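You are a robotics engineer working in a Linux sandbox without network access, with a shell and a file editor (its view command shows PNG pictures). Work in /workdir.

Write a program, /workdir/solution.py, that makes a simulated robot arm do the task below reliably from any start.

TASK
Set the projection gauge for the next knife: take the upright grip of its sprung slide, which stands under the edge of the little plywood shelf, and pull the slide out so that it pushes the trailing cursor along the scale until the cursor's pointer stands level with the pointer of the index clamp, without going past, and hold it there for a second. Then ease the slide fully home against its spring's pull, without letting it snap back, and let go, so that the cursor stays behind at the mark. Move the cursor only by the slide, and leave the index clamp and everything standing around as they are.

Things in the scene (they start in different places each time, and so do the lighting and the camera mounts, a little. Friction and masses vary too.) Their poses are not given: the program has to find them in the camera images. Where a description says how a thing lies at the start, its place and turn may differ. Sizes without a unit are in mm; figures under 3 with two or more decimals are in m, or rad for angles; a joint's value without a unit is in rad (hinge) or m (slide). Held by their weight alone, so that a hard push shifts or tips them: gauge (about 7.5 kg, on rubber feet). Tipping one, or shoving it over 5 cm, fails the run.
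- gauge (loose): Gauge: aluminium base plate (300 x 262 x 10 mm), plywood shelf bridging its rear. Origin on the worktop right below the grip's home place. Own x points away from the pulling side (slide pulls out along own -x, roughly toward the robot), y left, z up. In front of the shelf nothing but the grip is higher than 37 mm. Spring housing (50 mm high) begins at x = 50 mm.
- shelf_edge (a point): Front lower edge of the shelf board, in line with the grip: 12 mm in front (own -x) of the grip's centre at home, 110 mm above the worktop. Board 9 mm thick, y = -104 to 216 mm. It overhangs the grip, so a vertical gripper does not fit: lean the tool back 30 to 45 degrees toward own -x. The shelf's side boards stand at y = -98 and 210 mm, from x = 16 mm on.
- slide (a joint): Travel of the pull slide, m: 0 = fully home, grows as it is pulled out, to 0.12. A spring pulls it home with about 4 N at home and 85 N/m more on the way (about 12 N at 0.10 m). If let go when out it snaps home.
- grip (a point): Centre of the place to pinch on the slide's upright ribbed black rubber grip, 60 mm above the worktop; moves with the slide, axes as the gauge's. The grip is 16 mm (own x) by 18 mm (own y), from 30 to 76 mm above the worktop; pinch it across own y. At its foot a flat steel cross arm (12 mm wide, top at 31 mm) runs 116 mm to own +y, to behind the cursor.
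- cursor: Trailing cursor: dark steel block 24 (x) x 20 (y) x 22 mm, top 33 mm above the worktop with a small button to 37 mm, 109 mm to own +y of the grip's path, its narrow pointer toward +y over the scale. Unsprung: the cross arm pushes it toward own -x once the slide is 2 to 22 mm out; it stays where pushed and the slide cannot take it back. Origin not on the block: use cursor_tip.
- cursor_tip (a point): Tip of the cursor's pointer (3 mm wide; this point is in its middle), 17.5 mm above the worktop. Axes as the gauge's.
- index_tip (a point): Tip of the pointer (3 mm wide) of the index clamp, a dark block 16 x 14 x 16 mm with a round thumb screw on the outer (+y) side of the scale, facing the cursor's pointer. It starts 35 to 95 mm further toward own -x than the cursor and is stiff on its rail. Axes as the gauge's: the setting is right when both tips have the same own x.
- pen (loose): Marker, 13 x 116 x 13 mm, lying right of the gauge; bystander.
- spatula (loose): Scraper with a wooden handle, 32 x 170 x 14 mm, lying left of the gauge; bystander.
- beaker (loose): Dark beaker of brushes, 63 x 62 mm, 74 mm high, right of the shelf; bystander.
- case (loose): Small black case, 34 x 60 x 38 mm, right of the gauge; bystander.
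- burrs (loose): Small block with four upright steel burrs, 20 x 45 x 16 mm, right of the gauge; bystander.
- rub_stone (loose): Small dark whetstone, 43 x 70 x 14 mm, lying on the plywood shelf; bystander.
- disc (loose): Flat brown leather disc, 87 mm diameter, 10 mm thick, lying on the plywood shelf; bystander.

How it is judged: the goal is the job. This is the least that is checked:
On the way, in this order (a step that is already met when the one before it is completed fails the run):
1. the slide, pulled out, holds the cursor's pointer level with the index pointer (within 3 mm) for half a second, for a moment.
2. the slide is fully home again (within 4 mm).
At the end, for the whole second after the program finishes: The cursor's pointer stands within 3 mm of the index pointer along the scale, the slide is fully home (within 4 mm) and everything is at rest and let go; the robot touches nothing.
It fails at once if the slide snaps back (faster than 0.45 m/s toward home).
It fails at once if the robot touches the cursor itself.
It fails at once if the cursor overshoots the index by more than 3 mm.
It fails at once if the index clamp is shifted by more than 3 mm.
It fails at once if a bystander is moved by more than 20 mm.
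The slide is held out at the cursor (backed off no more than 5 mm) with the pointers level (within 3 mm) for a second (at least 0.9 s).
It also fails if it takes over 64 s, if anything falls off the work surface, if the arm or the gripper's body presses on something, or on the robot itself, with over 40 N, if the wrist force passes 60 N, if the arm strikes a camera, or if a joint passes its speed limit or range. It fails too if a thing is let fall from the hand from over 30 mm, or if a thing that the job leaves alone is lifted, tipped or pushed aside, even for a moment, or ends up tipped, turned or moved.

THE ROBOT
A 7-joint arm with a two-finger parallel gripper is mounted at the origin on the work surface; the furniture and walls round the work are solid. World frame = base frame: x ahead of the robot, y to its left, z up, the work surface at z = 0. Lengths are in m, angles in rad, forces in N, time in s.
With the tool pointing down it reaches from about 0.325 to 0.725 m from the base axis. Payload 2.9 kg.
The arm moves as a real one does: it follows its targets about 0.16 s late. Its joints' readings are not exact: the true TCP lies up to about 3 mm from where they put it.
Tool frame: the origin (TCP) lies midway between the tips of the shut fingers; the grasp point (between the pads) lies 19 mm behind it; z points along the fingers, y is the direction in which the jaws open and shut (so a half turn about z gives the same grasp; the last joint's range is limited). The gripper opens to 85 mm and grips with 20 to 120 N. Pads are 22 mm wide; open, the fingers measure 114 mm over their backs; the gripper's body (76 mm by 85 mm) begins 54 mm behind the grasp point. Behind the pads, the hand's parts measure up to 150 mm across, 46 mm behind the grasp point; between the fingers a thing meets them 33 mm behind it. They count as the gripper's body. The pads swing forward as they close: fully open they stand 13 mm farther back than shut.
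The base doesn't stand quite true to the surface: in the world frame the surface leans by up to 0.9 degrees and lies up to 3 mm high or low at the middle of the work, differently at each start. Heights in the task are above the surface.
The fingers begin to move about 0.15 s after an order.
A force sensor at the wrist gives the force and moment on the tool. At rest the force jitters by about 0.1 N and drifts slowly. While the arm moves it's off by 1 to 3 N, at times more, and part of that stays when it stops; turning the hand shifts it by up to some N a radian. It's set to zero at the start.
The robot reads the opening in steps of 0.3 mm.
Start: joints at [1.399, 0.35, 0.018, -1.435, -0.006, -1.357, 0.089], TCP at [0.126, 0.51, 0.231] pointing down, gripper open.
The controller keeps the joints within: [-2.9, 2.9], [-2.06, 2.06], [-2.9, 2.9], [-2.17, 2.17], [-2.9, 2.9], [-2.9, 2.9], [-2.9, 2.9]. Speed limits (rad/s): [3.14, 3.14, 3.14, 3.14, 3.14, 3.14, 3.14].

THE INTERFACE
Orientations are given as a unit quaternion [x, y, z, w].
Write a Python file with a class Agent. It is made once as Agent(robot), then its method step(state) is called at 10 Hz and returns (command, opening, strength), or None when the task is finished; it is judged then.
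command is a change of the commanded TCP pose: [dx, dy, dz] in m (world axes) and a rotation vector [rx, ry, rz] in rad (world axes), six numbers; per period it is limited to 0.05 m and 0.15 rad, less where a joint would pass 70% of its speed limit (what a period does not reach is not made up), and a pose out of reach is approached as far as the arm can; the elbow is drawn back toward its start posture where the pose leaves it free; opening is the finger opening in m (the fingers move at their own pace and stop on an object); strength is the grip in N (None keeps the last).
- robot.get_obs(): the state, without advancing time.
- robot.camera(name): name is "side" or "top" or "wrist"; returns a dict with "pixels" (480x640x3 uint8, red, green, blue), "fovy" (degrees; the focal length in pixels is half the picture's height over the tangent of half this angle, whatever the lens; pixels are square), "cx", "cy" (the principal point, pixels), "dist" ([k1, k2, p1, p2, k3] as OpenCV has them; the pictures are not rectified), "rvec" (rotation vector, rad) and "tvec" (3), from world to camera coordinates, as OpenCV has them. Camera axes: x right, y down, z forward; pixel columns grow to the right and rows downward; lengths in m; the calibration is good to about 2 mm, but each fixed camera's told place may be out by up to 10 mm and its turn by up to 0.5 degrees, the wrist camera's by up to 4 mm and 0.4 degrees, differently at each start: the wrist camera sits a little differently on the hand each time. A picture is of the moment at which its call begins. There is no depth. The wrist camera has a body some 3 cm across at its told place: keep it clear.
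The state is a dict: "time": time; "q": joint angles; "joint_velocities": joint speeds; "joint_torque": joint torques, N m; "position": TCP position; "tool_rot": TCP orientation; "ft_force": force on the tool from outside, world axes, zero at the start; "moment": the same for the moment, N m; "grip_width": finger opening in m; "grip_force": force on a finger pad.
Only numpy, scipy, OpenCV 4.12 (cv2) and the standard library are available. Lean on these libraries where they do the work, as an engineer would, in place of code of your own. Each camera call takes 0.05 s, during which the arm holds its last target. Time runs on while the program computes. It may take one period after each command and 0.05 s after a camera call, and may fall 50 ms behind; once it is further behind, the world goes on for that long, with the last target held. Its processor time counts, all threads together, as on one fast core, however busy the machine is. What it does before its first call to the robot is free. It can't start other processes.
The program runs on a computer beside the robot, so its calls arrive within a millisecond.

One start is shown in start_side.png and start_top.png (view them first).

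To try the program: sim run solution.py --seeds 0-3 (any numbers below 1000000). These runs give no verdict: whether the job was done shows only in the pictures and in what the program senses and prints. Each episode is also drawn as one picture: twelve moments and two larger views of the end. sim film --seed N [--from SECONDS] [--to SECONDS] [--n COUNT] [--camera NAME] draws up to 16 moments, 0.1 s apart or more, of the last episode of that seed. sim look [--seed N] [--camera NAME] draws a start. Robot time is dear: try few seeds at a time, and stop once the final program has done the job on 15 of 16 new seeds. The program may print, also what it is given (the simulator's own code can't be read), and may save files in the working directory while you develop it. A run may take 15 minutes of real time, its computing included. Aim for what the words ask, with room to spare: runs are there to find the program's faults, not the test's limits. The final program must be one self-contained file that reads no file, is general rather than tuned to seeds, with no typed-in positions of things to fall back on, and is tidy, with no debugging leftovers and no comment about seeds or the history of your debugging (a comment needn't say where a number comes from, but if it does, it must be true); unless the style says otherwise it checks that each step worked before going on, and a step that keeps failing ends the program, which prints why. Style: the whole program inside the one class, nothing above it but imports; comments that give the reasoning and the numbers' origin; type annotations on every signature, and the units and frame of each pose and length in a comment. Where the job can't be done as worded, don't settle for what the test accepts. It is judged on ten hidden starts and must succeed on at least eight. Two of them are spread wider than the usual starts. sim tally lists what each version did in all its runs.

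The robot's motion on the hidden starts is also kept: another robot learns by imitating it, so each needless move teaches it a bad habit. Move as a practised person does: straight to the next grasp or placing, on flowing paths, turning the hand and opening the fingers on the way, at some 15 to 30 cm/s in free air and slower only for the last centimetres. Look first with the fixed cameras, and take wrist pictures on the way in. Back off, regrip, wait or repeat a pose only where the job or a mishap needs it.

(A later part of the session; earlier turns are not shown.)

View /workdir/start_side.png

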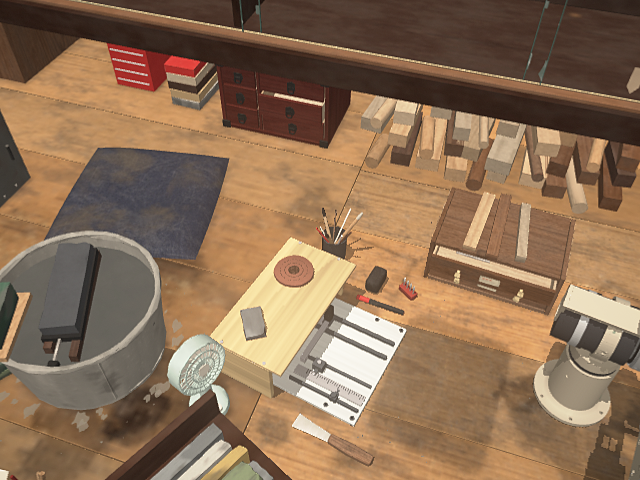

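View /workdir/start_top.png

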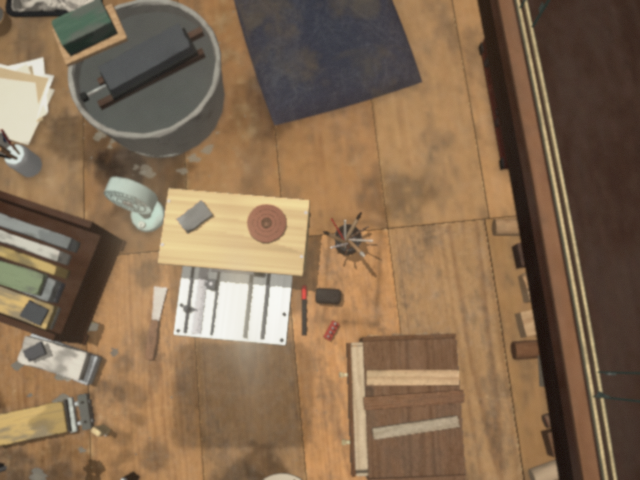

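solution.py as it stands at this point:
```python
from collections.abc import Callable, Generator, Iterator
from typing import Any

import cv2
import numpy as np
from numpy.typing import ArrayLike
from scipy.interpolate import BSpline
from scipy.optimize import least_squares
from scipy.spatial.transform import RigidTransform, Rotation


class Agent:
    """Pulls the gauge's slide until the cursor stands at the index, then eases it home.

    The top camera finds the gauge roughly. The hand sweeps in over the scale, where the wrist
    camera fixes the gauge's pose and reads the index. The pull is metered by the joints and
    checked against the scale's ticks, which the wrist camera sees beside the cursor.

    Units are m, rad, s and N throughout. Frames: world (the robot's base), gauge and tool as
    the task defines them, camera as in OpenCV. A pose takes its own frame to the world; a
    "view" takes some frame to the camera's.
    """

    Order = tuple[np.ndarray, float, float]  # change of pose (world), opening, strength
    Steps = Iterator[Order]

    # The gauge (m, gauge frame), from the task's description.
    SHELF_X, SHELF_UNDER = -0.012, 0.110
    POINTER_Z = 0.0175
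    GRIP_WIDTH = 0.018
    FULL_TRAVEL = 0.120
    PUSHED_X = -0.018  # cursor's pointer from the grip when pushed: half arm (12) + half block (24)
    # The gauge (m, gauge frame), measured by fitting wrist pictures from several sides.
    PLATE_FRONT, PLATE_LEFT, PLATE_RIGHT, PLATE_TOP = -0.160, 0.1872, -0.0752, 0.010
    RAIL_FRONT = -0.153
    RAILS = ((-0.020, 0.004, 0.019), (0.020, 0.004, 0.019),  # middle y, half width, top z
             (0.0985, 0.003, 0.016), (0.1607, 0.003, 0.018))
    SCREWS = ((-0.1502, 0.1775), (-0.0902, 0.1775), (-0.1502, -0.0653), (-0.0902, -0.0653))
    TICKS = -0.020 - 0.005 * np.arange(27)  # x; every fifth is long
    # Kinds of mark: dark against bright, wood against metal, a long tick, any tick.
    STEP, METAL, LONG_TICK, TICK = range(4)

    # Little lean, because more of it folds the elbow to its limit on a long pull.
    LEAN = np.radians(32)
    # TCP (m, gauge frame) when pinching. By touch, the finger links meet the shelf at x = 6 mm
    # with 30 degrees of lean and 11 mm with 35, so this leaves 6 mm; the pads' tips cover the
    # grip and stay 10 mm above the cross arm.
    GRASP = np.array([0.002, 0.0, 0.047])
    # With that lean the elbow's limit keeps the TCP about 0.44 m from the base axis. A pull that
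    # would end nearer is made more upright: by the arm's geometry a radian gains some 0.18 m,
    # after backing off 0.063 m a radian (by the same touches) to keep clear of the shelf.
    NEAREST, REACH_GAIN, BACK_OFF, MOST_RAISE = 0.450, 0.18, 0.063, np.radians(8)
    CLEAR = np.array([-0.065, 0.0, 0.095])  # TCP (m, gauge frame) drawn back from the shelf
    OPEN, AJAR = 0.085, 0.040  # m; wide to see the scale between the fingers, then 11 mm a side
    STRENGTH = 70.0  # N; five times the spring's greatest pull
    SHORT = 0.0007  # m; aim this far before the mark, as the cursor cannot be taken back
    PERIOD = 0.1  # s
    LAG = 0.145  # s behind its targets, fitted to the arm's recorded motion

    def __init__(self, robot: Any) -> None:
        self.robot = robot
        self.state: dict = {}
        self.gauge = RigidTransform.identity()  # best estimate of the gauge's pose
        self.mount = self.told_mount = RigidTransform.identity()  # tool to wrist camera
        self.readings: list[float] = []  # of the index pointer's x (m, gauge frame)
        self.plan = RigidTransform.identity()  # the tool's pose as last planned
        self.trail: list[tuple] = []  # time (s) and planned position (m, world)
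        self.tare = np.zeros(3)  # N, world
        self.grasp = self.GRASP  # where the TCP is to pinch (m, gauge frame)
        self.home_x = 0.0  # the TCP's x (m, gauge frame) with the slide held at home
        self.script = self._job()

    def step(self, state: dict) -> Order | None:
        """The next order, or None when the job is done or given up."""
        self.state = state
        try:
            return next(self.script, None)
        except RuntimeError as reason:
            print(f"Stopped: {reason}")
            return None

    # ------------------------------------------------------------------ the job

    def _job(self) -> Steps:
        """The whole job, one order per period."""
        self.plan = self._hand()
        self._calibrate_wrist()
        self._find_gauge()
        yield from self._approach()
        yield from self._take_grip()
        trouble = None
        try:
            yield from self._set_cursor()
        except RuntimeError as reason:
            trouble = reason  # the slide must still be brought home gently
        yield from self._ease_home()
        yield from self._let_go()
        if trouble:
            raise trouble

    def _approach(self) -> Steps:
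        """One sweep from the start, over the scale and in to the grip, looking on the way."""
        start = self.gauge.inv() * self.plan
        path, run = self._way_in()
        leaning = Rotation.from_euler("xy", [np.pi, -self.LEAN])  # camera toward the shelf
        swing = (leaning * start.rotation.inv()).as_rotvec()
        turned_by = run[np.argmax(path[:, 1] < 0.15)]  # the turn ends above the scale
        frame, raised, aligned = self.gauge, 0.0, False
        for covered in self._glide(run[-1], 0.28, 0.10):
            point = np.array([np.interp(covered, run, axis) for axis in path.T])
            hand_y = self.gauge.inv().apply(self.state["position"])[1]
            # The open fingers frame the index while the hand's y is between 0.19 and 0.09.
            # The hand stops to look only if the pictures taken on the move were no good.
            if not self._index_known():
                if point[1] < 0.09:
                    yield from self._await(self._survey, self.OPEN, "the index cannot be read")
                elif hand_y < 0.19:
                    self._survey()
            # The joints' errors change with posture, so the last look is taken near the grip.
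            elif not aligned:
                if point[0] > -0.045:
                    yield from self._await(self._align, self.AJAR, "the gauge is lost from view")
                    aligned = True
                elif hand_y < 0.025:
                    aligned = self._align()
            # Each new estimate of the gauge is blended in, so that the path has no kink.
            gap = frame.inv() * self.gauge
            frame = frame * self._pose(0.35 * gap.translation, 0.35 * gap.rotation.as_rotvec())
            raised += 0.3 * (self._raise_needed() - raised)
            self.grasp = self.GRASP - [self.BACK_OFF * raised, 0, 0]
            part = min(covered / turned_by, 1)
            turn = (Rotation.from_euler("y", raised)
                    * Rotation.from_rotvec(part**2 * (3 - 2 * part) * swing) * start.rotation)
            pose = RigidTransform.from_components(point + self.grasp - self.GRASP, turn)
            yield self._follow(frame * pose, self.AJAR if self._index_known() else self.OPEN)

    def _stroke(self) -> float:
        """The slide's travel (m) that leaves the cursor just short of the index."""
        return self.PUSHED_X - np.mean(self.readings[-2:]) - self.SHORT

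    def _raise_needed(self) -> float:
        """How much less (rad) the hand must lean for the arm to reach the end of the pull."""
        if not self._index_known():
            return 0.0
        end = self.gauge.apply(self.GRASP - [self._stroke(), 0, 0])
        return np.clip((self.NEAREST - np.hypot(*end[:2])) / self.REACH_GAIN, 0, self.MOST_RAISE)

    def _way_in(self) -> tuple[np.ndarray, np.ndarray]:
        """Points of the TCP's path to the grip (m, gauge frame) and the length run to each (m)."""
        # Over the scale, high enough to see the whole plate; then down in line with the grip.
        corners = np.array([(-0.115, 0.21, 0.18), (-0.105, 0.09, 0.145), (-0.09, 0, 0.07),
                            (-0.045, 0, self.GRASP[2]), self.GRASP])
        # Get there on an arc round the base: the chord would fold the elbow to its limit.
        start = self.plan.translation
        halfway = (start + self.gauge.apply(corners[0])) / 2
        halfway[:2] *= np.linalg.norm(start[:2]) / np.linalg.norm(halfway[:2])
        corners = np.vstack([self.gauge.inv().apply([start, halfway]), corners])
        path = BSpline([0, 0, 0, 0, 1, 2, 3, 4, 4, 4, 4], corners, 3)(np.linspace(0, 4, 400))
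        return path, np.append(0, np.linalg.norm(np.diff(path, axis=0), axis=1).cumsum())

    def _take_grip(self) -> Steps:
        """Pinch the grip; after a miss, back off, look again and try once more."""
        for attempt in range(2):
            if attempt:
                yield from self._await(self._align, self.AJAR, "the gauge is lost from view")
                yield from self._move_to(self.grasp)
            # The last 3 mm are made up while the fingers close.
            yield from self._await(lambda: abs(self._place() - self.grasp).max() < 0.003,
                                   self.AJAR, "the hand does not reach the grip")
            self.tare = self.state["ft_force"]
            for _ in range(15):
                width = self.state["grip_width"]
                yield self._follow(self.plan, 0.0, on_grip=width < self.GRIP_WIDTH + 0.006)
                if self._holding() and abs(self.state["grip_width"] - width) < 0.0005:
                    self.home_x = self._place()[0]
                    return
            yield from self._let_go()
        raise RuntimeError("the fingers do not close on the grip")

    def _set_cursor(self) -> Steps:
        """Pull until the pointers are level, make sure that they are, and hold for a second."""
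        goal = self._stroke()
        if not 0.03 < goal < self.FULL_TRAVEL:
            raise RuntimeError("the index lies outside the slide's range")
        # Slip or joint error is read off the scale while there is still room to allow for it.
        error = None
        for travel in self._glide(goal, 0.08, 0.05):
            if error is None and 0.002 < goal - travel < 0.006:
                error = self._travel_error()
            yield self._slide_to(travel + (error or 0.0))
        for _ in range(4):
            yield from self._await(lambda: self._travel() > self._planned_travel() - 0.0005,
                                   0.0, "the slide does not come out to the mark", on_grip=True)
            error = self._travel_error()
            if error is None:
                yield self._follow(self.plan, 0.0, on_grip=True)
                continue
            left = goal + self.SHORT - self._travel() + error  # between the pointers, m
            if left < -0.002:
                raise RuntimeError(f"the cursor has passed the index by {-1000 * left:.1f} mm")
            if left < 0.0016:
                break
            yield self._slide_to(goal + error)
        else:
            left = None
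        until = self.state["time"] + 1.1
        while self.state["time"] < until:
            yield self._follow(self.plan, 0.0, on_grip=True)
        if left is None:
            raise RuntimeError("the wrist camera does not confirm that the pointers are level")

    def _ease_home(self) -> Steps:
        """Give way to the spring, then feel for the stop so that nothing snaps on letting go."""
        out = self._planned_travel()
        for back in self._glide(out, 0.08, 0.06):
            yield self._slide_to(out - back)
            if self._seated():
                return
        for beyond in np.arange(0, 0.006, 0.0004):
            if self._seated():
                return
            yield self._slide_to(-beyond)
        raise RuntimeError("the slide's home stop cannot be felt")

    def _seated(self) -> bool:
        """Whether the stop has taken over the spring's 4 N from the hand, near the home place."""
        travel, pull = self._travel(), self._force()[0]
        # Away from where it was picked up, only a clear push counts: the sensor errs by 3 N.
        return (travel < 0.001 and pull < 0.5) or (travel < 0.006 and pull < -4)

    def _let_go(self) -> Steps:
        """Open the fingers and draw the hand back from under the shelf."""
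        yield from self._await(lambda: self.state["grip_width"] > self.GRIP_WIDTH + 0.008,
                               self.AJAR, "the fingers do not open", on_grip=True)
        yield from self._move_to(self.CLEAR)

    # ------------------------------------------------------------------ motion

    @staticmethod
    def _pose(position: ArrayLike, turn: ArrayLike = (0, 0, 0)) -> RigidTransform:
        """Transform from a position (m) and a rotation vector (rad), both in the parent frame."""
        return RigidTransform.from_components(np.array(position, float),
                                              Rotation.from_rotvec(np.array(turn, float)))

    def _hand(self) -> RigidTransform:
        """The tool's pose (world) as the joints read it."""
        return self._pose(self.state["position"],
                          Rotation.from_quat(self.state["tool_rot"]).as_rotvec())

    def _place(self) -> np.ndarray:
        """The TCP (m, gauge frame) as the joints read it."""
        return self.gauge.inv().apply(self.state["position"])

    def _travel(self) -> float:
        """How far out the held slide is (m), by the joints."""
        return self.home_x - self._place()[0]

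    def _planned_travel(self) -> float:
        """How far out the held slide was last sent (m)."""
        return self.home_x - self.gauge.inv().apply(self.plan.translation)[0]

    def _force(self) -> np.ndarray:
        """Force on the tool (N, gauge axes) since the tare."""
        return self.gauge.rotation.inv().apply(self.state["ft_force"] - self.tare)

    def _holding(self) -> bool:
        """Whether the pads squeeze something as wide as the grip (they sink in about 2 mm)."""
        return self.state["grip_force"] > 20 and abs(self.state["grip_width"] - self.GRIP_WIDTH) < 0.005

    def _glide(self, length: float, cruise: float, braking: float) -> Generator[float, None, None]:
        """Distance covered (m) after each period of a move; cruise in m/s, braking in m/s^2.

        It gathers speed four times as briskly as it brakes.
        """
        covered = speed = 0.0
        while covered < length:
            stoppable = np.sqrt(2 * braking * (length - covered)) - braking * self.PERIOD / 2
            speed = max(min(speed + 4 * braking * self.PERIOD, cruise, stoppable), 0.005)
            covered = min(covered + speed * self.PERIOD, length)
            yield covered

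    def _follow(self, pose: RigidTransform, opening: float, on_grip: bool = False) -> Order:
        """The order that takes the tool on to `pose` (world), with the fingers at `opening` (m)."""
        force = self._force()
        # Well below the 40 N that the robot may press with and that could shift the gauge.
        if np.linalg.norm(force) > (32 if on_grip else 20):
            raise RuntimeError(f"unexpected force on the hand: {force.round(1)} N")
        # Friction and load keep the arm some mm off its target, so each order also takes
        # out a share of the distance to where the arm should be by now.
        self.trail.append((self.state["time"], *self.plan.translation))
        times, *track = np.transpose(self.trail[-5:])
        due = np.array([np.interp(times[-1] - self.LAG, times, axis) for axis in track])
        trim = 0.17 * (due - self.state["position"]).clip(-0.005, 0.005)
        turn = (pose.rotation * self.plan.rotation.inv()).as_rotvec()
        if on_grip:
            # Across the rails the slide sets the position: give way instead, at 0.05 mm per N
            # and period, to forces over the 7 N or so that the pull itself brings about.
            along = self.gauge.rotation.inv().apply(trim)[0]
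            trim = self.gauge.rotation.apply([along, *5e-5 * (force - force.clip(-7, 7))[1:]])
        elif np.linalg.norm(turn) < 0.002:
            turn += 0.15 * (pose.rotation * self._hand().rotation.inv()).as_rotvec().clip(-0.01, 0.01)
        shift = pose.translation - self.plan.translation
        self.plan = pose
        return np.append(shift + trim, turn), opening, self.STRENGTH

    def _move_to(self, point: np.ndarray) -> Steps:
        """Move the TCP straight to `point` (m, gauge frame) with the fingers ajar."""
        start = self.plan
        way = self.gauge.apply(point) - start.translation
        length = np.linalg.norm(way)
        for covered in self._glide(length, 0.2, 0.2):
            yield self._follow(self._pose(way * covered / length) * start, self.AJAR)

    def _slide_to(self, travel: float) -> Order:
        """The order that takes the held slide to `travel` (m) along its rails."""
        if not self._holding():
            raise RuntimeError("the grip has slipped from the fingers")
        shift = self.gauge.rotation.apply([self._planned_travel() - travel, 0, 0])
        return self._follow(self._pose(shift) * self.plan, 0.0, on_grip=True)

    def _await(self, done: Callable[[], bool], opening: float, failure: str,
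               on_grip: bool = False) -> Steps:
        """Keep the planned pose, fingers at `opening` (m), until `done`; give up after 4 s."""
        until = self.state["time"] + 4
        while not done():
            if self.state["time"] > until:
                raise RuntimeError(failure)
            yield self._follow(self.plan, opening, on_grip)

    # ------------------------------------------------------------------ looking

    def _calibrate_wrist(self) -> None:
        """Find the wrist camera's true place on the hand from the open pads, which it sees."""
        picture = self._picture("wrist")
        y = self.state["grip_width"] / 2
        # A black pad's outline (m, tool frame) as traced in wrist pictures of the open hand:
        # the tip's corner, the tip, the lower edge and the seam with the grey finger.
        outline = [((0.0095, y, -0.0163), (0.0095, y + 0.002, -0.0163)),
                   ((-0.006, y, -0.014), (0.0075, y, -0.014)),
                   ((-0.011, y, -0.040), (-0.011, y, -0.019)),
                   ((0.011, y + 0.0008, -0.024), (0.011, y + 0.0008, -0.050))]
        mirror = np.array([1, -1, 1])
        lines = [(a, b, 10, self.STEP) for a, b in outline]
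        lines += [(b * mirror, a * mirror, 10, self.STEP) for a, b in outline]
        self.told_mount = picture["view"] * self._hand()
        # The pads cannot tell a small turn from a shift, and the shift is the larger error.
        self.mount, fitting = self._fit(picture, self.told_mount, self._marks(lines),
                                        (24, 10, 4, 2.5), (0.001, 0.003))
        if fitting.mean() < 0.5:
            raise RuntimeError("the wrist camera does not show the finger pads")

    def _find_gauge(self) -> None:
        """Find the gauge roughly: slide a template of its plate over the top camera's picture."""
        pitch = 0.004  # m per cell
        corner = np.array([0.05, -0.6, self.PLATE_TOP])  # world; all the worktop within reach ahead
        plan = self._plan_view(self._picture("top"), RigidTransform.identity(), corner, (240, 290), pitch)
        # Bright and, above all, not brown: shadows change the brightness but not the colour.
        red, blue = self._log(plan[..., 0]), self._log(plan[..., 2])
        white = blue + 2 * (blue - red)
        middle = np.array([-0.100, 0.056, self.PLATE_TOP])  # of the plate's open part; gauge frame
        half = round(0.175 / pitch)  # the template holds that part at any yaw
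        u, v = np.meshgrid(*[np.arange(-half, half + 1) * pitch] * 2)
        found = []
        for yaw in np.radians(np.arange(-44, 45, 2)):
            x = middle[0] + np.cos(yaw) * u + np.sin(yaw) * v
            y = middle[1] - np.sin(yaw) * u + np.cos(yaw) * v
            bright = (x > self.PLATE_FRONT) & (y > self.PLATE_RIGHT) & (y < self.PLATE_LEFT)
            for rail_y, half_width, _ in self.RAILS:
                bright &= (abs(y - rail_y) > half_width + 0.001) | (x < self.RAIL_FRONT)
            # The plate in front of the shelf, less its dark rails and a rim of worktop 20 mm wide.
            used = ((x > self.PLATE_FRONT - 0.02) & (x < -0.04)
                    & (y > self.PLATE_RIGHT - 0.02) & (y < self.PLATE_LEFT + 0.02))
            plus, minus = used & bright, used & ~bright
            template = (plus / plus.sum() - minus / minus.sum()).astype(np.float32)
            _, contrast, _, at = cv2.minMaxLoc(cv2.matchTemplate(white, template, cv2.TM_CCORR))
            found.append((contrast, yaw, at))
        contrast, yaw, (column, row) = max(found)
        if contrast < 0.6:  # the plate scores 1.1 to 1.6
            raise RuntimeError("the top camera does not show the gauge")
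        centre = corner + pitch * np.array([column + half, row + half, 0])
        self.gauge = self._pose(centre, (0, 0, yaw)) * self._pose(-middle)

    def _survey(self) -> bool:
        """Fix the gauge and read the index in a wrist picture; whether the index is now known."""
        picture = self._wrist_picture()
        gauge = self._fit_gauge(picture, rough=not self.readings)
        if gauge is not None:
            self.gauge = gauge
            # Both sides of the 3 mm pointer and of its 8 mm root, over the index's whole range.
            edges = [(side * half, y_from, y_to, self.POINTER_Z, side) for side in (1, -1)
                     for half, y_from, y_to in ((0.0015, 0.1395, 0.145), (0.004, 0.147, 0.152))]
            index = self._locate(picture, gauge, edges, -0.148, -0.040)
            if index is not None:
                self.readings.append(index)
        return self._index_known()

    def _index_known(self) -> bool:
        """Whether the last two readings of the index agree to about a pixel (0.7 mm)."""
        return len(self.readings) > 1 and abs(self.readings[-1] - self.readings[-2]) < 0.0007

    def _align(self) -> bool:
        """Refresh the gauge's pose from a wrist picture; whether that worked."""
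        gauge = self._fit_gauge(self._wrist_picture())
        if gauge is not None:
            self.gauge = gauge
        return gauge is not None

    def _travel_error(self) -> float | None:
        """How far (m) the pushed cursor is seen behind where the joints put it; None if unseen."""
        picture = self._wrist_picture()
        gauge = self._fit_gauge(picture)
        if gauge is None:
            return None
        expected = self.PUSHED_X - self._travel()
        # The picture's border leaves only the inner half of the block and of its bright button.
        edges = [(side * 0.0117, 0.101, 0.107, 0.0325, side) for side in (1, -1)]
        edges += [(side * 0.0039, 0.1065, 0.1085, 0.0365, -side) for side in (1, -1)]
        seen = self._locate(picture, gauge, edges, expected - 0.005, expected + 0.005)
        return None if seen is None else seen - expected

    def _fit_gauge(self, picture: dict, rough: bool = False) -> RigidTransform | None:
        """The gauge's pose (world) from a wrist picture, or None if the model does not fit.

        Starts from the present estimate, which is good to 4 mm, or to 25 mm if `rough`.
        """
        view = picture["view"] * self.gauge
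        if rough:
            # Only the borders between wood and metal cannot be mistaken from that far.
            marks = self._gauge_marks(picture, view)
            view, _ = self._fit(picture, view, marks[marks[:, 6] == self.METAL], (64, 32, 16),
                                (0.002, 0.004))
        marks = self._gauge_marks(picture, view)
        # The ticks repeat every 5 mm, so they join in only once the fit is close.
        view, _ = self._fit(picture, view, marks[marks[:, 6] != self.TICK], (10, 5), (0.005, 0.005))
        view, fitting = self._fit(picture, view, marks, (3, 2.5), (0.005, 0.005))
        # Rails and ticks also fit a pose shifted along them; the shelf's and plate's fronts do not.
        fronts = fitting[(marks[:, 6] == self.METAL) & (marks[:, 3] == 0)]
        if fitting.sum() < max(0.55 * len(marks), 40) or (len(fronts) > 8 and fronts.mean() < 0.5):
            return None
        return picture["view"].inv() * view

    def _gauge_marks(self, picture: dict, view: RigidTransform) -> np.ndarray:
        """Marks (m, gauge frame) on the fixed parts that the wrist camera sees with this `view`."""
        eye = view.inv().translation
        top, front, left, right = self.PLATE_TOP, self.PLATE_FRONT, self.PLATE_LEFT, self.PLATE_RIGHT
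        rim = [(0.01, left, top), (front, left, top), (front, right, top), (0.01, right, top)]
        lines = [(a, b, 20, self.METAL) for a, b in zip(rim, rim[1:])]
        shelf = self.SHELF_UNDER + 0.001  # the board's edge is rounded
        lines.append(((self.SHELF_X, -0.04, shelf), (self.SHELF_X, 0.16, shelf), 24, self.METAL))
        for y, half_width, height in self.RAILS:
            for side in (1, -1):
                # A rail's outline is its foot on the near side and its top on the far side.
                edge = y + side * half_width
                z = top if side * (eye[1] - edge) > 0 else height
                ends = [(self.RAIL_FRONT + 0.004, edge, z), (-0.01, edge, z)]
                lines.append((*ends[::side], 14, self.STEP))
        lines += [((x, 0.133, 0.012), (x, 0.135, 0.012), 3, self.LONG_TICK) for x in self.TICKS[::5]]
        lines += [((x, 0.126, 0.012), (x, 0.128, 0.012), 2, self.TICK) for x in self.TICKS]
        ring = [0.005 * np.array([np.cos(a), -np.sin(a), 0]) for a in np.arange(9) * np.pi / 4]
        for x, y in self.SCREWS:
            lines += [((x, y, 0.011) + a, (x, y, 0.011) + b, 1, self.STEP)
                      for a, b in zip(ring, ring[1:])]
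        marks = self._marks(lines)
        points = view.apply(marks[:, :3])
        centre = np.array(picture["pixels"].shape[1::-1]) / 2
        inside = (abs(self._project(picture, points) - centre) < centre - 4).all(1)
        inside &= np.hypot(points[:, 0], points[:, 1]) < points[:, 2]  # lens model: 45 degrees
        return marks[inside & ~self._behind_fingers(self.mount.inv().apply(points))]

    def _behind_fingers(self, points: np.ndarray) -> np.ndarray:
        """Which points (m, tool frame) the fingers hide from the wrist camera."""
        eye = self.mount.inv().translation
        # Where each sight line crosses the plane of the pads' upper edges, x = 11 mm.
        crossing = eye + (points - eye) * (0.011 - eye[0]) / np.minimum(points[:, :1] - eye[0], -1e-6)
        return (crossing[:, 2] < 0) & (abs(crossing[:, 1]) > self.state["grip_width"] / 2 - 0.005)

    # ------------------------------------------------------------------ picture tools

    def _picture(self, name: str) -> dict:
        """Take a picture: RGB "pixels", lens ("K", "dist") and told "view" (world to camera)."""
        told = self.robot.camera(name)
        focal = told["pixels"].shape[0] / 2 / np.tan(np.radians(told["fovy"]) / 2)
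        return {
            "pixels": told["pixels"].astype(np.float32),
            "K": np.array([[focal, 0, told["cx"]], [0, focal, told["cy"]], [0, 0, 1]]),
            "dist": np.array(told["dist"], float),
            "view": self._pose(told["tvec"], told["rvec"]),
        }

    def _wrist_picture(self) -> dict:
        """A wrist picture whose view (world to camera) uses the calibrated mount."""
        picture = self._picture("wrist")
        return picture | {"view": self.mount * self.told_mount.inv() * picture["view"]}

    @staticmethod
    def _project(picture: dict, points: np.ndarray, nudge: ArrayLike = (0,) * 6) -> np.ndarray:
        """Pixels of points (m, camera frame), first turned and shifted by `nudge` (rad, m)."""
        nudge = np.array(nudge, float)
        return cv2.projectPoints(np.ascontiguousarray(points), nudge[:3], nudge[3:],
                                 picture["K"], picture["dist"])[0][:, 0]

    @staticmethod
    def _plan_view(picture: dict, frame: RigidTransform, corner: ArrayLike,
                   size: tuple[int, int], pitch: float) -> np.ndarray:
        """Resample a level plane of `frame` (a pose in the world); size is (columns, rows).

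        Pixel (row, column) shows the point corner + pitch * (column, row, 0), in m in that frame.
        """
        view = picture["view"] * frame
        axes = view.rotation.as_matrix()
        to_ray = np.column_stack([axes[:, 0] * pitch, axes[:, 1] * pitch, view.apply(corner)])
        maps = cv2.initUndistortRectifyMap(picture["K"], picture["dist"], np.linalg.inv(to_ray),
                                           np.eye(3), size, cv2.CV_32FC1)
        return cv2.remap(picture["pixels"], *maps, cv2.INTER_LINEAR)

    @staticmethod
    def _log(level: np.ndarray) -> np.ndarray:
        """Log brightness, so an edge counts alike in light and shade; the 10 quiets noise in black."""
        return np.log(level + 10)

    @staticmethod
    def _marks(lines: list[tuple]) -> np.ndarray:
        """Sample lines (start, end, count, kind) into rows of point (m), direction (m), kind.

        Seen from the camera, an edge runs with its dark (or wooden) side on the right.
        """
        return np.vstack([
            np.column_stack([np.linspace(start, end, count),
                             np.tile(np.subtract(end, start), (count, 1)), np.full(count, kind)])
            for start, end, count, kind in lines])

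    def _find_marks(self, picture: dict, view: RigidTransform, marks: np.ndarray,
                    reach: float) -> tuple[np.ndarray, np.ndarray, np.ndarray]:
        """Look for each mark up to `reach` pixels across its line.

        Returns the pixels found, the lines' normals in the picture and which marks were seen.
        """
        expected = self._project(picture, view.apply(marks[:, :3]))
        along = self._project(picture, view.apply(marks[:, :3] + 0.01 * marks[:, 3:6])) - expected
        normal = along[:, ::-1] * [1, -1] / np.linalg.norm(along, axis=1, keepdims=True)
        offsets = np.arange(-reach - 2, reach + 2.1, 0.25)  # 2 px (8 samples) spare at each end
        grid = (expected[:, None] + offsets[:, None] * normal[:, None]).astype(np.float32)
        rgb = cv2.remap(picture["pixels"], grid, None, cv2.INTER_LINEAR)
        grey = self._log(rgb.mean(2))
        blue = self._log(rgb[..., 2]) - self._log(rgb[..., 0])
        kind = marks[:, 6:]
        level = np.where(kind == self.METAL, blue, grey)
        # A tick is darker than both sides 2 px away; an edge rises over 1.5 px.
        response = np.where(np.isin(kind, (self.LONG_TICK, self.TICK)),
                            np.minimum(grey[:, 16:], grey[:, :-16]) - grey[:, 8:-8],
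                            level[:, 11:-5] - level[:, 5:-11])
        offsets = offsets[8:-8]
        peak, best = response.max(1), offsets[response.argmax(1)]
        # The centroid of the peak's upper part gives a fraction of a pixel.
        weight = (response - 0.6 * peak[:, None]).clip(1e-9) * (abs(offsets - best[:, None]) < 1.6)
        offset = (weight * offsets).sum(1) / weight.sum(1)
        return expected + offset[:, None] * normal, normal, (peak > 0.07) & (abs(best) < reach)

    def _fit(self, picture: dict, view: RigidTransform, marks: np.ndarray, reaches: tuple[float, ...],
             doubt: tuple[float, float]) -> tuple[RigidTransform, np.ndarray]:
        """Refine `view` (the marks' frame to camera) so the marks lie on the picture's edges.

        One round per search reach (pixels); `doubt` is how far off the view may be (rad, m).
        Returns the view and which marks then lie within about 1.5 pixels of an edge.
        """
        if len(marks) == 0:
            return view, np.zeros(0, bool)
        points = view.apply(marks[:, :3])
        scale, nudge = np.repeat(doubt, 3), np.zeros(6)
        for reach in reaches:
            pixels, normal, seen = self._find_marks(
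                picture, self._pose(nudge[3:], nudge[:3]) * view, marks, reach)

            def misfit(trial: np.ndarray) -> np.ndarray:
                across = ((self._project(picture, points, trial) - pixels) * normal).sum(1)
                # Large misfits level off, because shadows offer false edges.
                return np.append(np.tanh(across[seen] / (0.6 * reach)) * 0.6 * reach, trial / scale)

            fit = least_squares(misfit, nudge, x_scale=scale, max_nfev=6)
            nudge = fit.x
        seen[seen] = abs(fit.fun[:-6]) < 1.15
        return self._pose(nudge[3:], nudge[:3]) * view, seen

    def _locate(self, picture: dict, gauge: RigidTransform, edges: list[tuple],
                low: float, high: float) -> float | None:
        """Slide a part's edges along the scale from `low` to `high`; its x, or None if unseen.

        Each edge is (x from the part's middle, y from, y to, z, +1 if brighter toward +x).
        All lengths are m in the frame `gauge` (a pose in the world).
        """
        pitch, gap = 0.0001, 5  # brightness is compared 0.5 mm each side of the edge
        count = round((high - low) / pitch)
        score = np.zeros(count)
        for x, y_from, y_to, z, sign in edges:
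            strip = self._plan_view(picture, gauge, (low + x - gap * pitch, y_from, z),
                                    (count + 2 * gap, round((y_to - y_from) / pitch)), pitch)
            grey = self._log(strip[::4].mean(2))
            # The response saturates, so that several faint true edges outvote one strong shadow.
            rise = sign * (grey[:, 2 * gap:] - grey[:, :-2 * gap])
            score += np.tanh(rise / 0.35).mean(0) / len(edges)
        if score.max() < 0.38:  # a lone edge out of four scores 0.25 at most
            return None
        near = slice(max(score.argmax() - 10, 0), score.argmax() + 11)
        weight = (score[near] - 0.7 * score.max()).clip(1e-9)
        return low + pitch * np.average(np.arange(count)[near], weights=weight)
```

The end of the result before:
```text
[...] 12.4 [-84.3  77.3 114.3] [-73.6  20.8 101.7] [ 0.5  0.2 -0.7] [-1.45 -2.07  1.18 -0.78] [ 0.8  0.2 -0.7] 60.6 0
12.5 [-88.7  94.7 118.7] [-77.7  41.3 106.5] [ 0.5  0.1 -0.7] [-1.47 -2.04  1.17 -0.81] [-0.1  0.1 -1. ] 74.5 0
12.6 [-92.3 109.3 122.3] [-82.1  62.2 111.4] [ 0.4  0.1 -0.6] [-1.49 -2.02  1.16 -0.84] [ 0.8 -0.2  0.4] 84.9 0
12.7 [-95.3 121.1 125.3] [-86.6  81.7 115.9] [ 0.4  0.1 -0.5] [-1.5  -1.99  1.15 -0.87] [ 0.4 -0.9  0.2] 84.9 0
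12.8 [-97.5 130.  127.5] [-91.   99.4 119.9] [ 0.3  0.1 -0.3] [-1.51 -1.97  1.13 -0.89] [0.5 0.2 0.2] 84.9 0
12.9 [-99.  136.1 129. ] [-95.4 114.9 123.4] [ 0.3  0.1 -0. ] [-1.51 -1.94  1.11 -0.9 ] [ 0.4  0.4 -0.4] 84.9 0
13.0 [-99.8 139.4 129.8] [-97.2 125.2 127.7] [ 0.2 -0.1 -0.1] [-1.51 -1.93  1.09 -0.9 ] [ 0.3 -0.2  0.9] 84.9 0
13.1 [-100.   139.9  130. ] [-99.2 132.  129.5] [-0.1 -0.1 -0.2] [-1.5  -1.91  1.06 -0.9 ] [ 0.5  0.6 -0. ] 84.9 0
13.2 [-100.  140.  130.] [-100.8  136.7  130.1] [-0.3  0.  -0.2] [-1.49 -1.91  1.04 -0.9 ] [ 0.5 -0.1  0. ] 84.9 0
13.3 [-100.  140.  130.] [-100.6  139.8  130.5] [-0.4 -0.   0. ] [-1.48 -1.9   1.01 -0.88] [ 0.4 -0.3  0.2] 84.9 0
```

```bash
cd /workdir; python3 - <<'E'
s=open('solution.py').read()
def rep(a,b):
    global s
    assert a in s,a
    s=s.replace(a,b)
rep("SHORT = 0.0007  # m; aim this far before the mark, as the cursor cannot be taken back","# Aim this far (m) before the mark: the arm creeps up to 0.7 mm while it holds, and the\n    # cursor cannot be taken back.\n    SHORT = 0.0009")
rep("PUSHED_X = -0.018  # cursor's pointer from the grip when pushed: half arm (12) + half block (24)","PUSHED_X = -0.018  # pushed pointer from the grip: half the cross arm plus half the cursor")
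i=s.index("        for _ in range(4):\n            yield from self._await(lambda: self._travel()");j=s.index("    def _ease_home")
s=s[:i]+'''        short = None  # of the index, as confirmed by the camera (m)
        for _ in range(4):
            yield from self._await(lambda: self._travel() > self._planned_travel() - 0.0005,
                                   0.0, "the slide does not come out to the mark", on_grip=True)
            error = self._travel_error()
            if error is None:
                yield self._follow(self.plan, 0.0, on_grip=True)
                continue
            gap = goal + self.SHORT + error - self._travel()
            if gap < -0.002:
                raise RuntimeError(f"the cursor has passed the index by {-1000 * gap:.1f} mm")
            yield self._slide_to(goal + error)
            if gap < self.SHORT + 0.001:
                short = gap
                break
        until = self.state["time"] + 1.1
        while self.state["time"] < until:
            yield self._follow(self.plan, 0.0, on_grip=True)
        if short is None:
            raise RuntimeError("the wrist camera does not confirm that the pointers are level")
        print(f"Held with the cursor {1000 * short:.1f} mm short of the index.")

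'''+s[j:]
rep('''        if trouble:
            raise trouble
''','''        if trouble:
            raise trouble
        print("The slide is home and let go.")
''')
open('solution.py','w').write(s)
E
awk 'length>104' solution.py; sed -n 1,245p solution.py; sim run solution.py --seeds 1000-1003
```

```text
        plan = self._plan_view(self._picture("top"), RigidTransform.identity(), corner, (240, 290), pitch)
from collections.abc import Callable, Generator, Iterator
from typing import Any

import cv2
import numpy as np
from numpy.typing import ArrayLike
from scipy.interpolate import BSpline
from scipy.optimize import least_squares
from scipy.spatial.transform import RigidTransform, Rotation


class Agent:
    """Pulls the gauge's slide until the cursor stands at the index, then eases it home.

    The top camera finds the gauge roughly. The hand sweeps in over the scale, where the wrist
    camera fixes the gauge's pose and reads the index. The pull is metered by the joints and
    checked against the scale's ticks, which the wrist camera sees beside the cursor.

    Units are m, rad, s and N throughout. Frames: world (the robot's base), gauge and tool as
    the task defines them, camera as in OpenCV. A pose takes its own frame to the world; a
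    "view" takes some frame to the camera's.
    """

    Order = tuple[np.ndarray, float, float]  # change of pose (world), opening, strength
    Steps = Iterator[Order]

    # The gauge (m, gauge frame), from the task's description.
    SHELF_X, SHELF_UNDER = -0.012, 0.110
    POINTER_Z = 0.0175
    GRIP_WIDTH = 0.018
    FULL_TRAVEL = 0.120
    PUSHED_X = -0.018  # pushed pointer from the grip: half the cross arm plus half the cursor
    # The gauge (m, gauge frame), measured by fitting wrist pictures from several sides.
    PLATE_FRONT, PLATE_LEFT, PLATE_RIGHT, PLATE_TOP = -0.160, 0.1872, -0.0752, 0.010
    RAIL_FRONT = -0.153
    RAILS = ((-0.020, 0.004, 0.019), (0.020, 0.004, 0.019),  # middle y, half width, top z
             (0.0985, 0.003, 0.016), (0.1607, 0.003, 0.018))
    SCREWS = ((-0.1502, 0.1775), (-0.0902, 0.1775), (-0.1502, -0.0653), (-0.0902, -0.0653))
    TICKS = -0.020 - 0.005 * np.arange(27)  # x; every fifth is long
    # Kinds of mark: dark against bright, wood against metal, a long tick, any tick.
    STEP, METAL, LONG_TICK, TICK = range(4)

    # Little lean, because more of it folds the elbow to its limit on a long pull.
    LEAN = np.radians(32)
    # TCP (m, gauge frame) when pinching. By touch, the finger links meet the shelf at x = 6 mm
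    # with 30 degrees of lean and 11 mm with 35, so this leaves 6 mm; the pads' tips cover the
    # grip and stay 10 mm above the cross arm.
    GRASP = np.array([0.002, 0.0, 0.047])
    # With that lean the elbow's limit keeps the TCP about 0.44 m from the base axis. A pull that
    # would end nearer is made more upright: by the arm's geometry a radian gains some 0.18 m,
    # after backing off 0.063 m a radian (by the same touches) to keep clear of the shelf.
    NEAREST, REACH_GAIN, BACK_OFF, MOST_RAISE = 0.450, 0.18, 0.063, np.radians(8)
    CLEAR = np.array([-0.065, 0.0, 0.095])  # TCP (m, gauge frame) drawn back from the shelf
    OPEN, AJAR = 0.085, 0.040  # m; wide to see the scale between the fingers, then 11 mm a side
    STRENGTH = 70.0  # N; five times the spring's greatest pull
    # Aim this far (m) before the mark: the arm creeps up to 0.7 mm while it holds, and the
    # cursor cannot be taken back.
    SHORT = 0.0009
    PERIOD = 0.1  # s
    LAG = 0.145  # s behind its targets, fitted to the arm's recorded motion

    def __init__(self, robot: Any) -> None:
        self.robot = robot
        self.state: dict = {}
        self.gauge = RigidTransform.identity()  # best estimate of the gauge's pose
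        self.mount = self.told_mount = RigidTransform.identity()  # tool to wrist camera
        self.readings: list[float] = []  # of the index pointer's x (m, gauge frame)
        self.plan = RigidTransform.identity()  # the tool's pose as last planned
        self.trail: list[tuple] = []  # time (s) and planned position (m, world)
        self.tare = np.zeros(3)  # N, world
        self.grasp = self.GRASP  # where the TCP is to pinch (m, gauge frame)
        self.home_x = 0.0  # the TCP's x (m, gauge frame) with the slide held at home
        self.script = self._job()

    def step(self, state: dict) -> Order | None:
        """The next order, or None when the job is done or given up."""
        self.state = state
        try:
            return next(self.script, None)
        except RuntimeError as reason:
            print(f"Stopped: {reason}")
            return None

    # ------------------------------------------------------------------ the job

    def _job(self) -> Steps:
        """The whole job, one order per period."""
        self.plan = self._hand()
        self._calibrate_wrist()
        self._find_gauge()
        yield from self._approach()
        yield from self._take_grip()
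        trouble = None
        try:
            yield from self._set_cursor()
        except RuntimeError as reason:
            trouble = reason  # the slide must still be brought home gently
        yield from self._ease_home()
        yield from self._let_go()
        if trouble:
            raise trouble
        print("The slide is home and let go.")

    def _approach(self) -> Steps:
        """One sweep from the start, over the scale and in to the grip, looking on the way."""
        start = self.gauge.inv() * self.plan
        path, run = self._way_in()
        leaning = Rotation.from_euler("xy", [np.pi, -self.LEAN])  # camera toward the shelf
        swing = (leaning * start.rotation.inv()).as_rotvec()
        turned_by = run[np.argmax(path[:, 1] < 0.15)]  # the turn ends above the scale
        frame, raised, aligned = self.gauge, 0.0, False
        for covered in self._glide(run[-1], 0.28, 0.10):
            point = np.array([np.interp(covered, run, axis) for axis in path.T])
            hand_y = self.gauge.inv().apply(self.state["position"])[1]
            # The open fingers frame the index while the hand's y is between 0.19 and 0.09.
            # The hand stops to look only if the pictures taken on the move were no good.
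            if not self._index_known():
                if point[1] < 0.09:
                    yield from self._await(self._survey, self.OPEN, "the index cannot be read")
                elif hand_y < 0.19:
                    self._survey()
            # The joints' errors change with posture, so the last look is taken near the grip.
            elif not aligned:
                if point[0] > -0.045:
                    yield from self._await(self._align, self.AJAR, "the gauge is lost from view")
                    aligned = True
                elif hand_y < 0.025:
                    aligned = self._align()
            # Each new estimate of the gauge is blended in, so that the path has no kink.
            gap = frame.inv() * self.gauge
            frame = frame * self._pose(0.35 * gap.translation, 0.35 * gap.rotation.as_rotvec())
            raised += 0.3 * (self._raise_needed() - raised)
            self.grasp = self.GRASP - [self.BACK_OFF * raised, 0, 0]
            part = min(covered / turned_by, 1)
            turn = (Rotation.from_euler("y", raised)
                    * Rotation.from_rotvec(part**2 * (3 - 2 * part) * swing) * start.rotation)
            pose = RigidTransform.from_components(point + self.grasp - self.GRASP, turn)
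            yield self._follow(frame * pose, self.AJAR if self._index_known() else self.OPEN)

    def _stroke(self) -> float:
        """The slide's travel (m) that leaves the cursor just short of the index."""
        return self.PUSHED_X - np.mean(self.readings[-2:]) - self.SHORT

    def _raise_needed(self) -> float:
        """How much less (rad) the hand must lean for the arm to reach the end of the pull."""
        if not self._index_known():
            return 0.0
        end = self.gauge.apply(self.GRASP - [self._stroke(), 0, 0])
        return np.clip((self.NEAREST - np.hypot(*end[:2])) / self.REACH_GAIN, 0, self.MOST_RAISE)

    def _way_in(self) -> tuple[np.ndarray, np.ndarray]:
        """Points of the TCP's path to the grip (m, gauge frame) and the length run to each (m)."""
        # Over the scale, high enough to see the whole plate; then down in line with the grip.
        corners = np.array([(-0.115, 0.21, 0.18), (-0.105, 0.09, 0.145), (-0.09, 0, 0.07),
                            (-0.045, 0, self.GRASP[2]), self.GRASP])
        # Get there on an arc round the base: the chord would fold the elbow to its limit.
        start = self.plan.translation
        halfway = (start + self.gauge.apply(corners[0])) / 2
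        halfway[:2] *= np.linalg.norm(start[:2]) / np.linalg.norm(halfway[:2])
        corners = np.vstack([self.gauge.inv().apply([start, halfway]), corners])
        path = BSpline([0, 0, 0, 0, 1, 2, 3, 4, 4, 4, 4], corners, 3)(np.linspace(0, 4, 400))
        return path, np.append(0, np.linalg.norm(np.diff(path, axis=0), axis=1).cumsum())

    def _take_grip(self) -> Steps:
        """Pinch the grip; after a miss, back off, look again and try once more."""
        for attempt in range(2):
            if attempt:
                yield from self._await(self._align, self.AJAR, "the gauge is lost from view")
                yield from self._move_to(self.grasp)
            # The last 3 mm are made up while the fingers close.
            yield from self._await(lambda: abs(self._place() - self.grasp).max() < 0.003,
                                   self.AJAR, "the hand does not reach the grip")
            self.tare = self.state["ft_force"]
            for _ in range(15):
                width = self.state["grip_width"]
                yield self._follow(self.plan, 0.0, on_grip=width < self.GRIP_WIDTH + 0.006)
                if self._holding() and abs(self.state["grip_width"] - width) < 0.0005:
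                    self.home_x = self._place()[0]
                    return
            yield from self._let_go()
        raise RuntimeError("the fingers do not close on the grip")

    def _set_cursor(self) -> Steps:
        """Pull until the pointers are level, make sure that they are, and hold for a second."""
        goal = self._stroke()
        if not 0.03 < goal < self.FULL_TRAVEL:
            raise RuntimeError("the index lies outside the slide's range")
        # Slip or joint error is read off the scale while there is still room to allow for it.
        error = None
        for travel in self._glide(goal, 0.08, 0.05):
            if error is None and 0.002 < goal - travel < 0.006:
                error = self._travel_error()
            yield self._slide_to(travel + (error or 0.0))
        short = None  # of the index, as confirmed by the camera (m)
        for _ in range(4):
            yield from self._await(lambda: self._travel() > self._planned_travel() - 0.0005,
                                   0.0, "the slide does not come out to the mark", on_grip=True)
            error = self._travel_error()
            if error is None:
                yield self._follow(self.plan, 0.0, on_grip=True)
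                continue
            gap = goal + self.SHORT + error - self._travel()
            if gap < -0.002:
                raise RuntimeError(f"the cursor has passed the index by {-1000 * gap:.1f} mm")
            yield self._slide_to(goal + error)
            if gap < self.SHORT + 0.001:
                short = gap
                break
        until = self.state["time"] + 1.1
        while self.state["time"] < until:
            yield self._follow(self.plan, 0.0, on_grip=True)
        if short is None:
            raise RuntimeError("the wrist camera does not confirm that the pointers are level")
        print(f"Held with the cursor {1000 * short:.1f} mm short of the index.")

    def _ease_home(self) -> Steps:
        """Give way to the spring, then feel for the stop so that nothing snaps on letting go."""
        out = self._planned_travel()
        for back in self._glide(out, 0.08, 0.06):
            yield self._slide_to(out - back)
            if self._seated():
                return
        for beyond in np.arange(0, 0.006, 0.0004):
            if self._seated():
                return
            yield self._slide_to(-beyond)
        raise RuntimeError("the slide's home stop cannot be felt")

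    def _seated(self) -> bool:
        """Whether the stop has taken over the spring's 4 N from the hand, near the home place."""
        travel, pull = self._travel(), self._force()[0]
        # Away from where it was picked up, only a clear push counts: the sensor errs by 3 N.
        return (travel < 0.001 and pull < 0.5) or (travel < 0.006 and pull < -4)

    def _let_go(self) -> Steps:
        """Open the fingers and draw the hand back from under the shelf."""
        yield from self._await(lambda: self.state["grip_width"] > self.GRIP_WIDTH + 0.008,
                               self.AJAR, "the fingers do not open", on_grip=True)
        yield from self._move_to(self.CLEAR)

    # ------------------------------------------------------------------ motion

    @staticmethod
    def _pose(position: ArrayLike, turn: ArrayLike = (0, 0, 0)) -> RigidTransform:
        """Transform from a position (m) and a rotation vector (rad), both in the parent frame."""
seed 1000: ran (13.05 s)
  peaks (forces smoothed over 0.04 s; joint_speed as a share of its limit): {'wrist_N': 13.65, 'joint_speed': 0.29}
  printed:
    Held with the cursor 1.1 mm short of the index.
    The slide is home and let go.
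seed 1001: ran (13.25 s)
  peaks (forces smoothed over 0.04 s; joint_speed as a share of its limit): {'wrist_N': 15.5, 'joint_speed': 0.61}
  printed:
    Held with the cursor 1.1 mm short of the index.
    The slide is home and let go.
seed 1002: ran (14.05 s)
  peaks (forces smoothed over 0.04 s; joint_speed as a share of its limit): {'wrist_N': 16.55, 'joint_speed': 0.52}
  printed:
    Held with the cursor 0.8 mm short of the index.
    The slide is home and let go.
seed 1003: ran (14.35 s)
  peaks (forces smoothed over 0.04 s; joint_speed as a share of its limit): {'wrist_N': 16.19, 'joint_speed': 0.51}
  printed:
    Held with the cursor 1.2 mm short of the index.
    The slide is home and let go.
seed 1000 drawn, picture: /workdir/pics/film_22_1000.png
seed 1001 drawn, picture: /workdir/pics/film_22_1001.png
seed 1002 drawn, picture: /workdir/pics/film_22_1002.png
seed 1003 drawn, picture: /workdir/pics/film_22_1003.png
4 run
```

View /workdir/pics/film_22_1002.png

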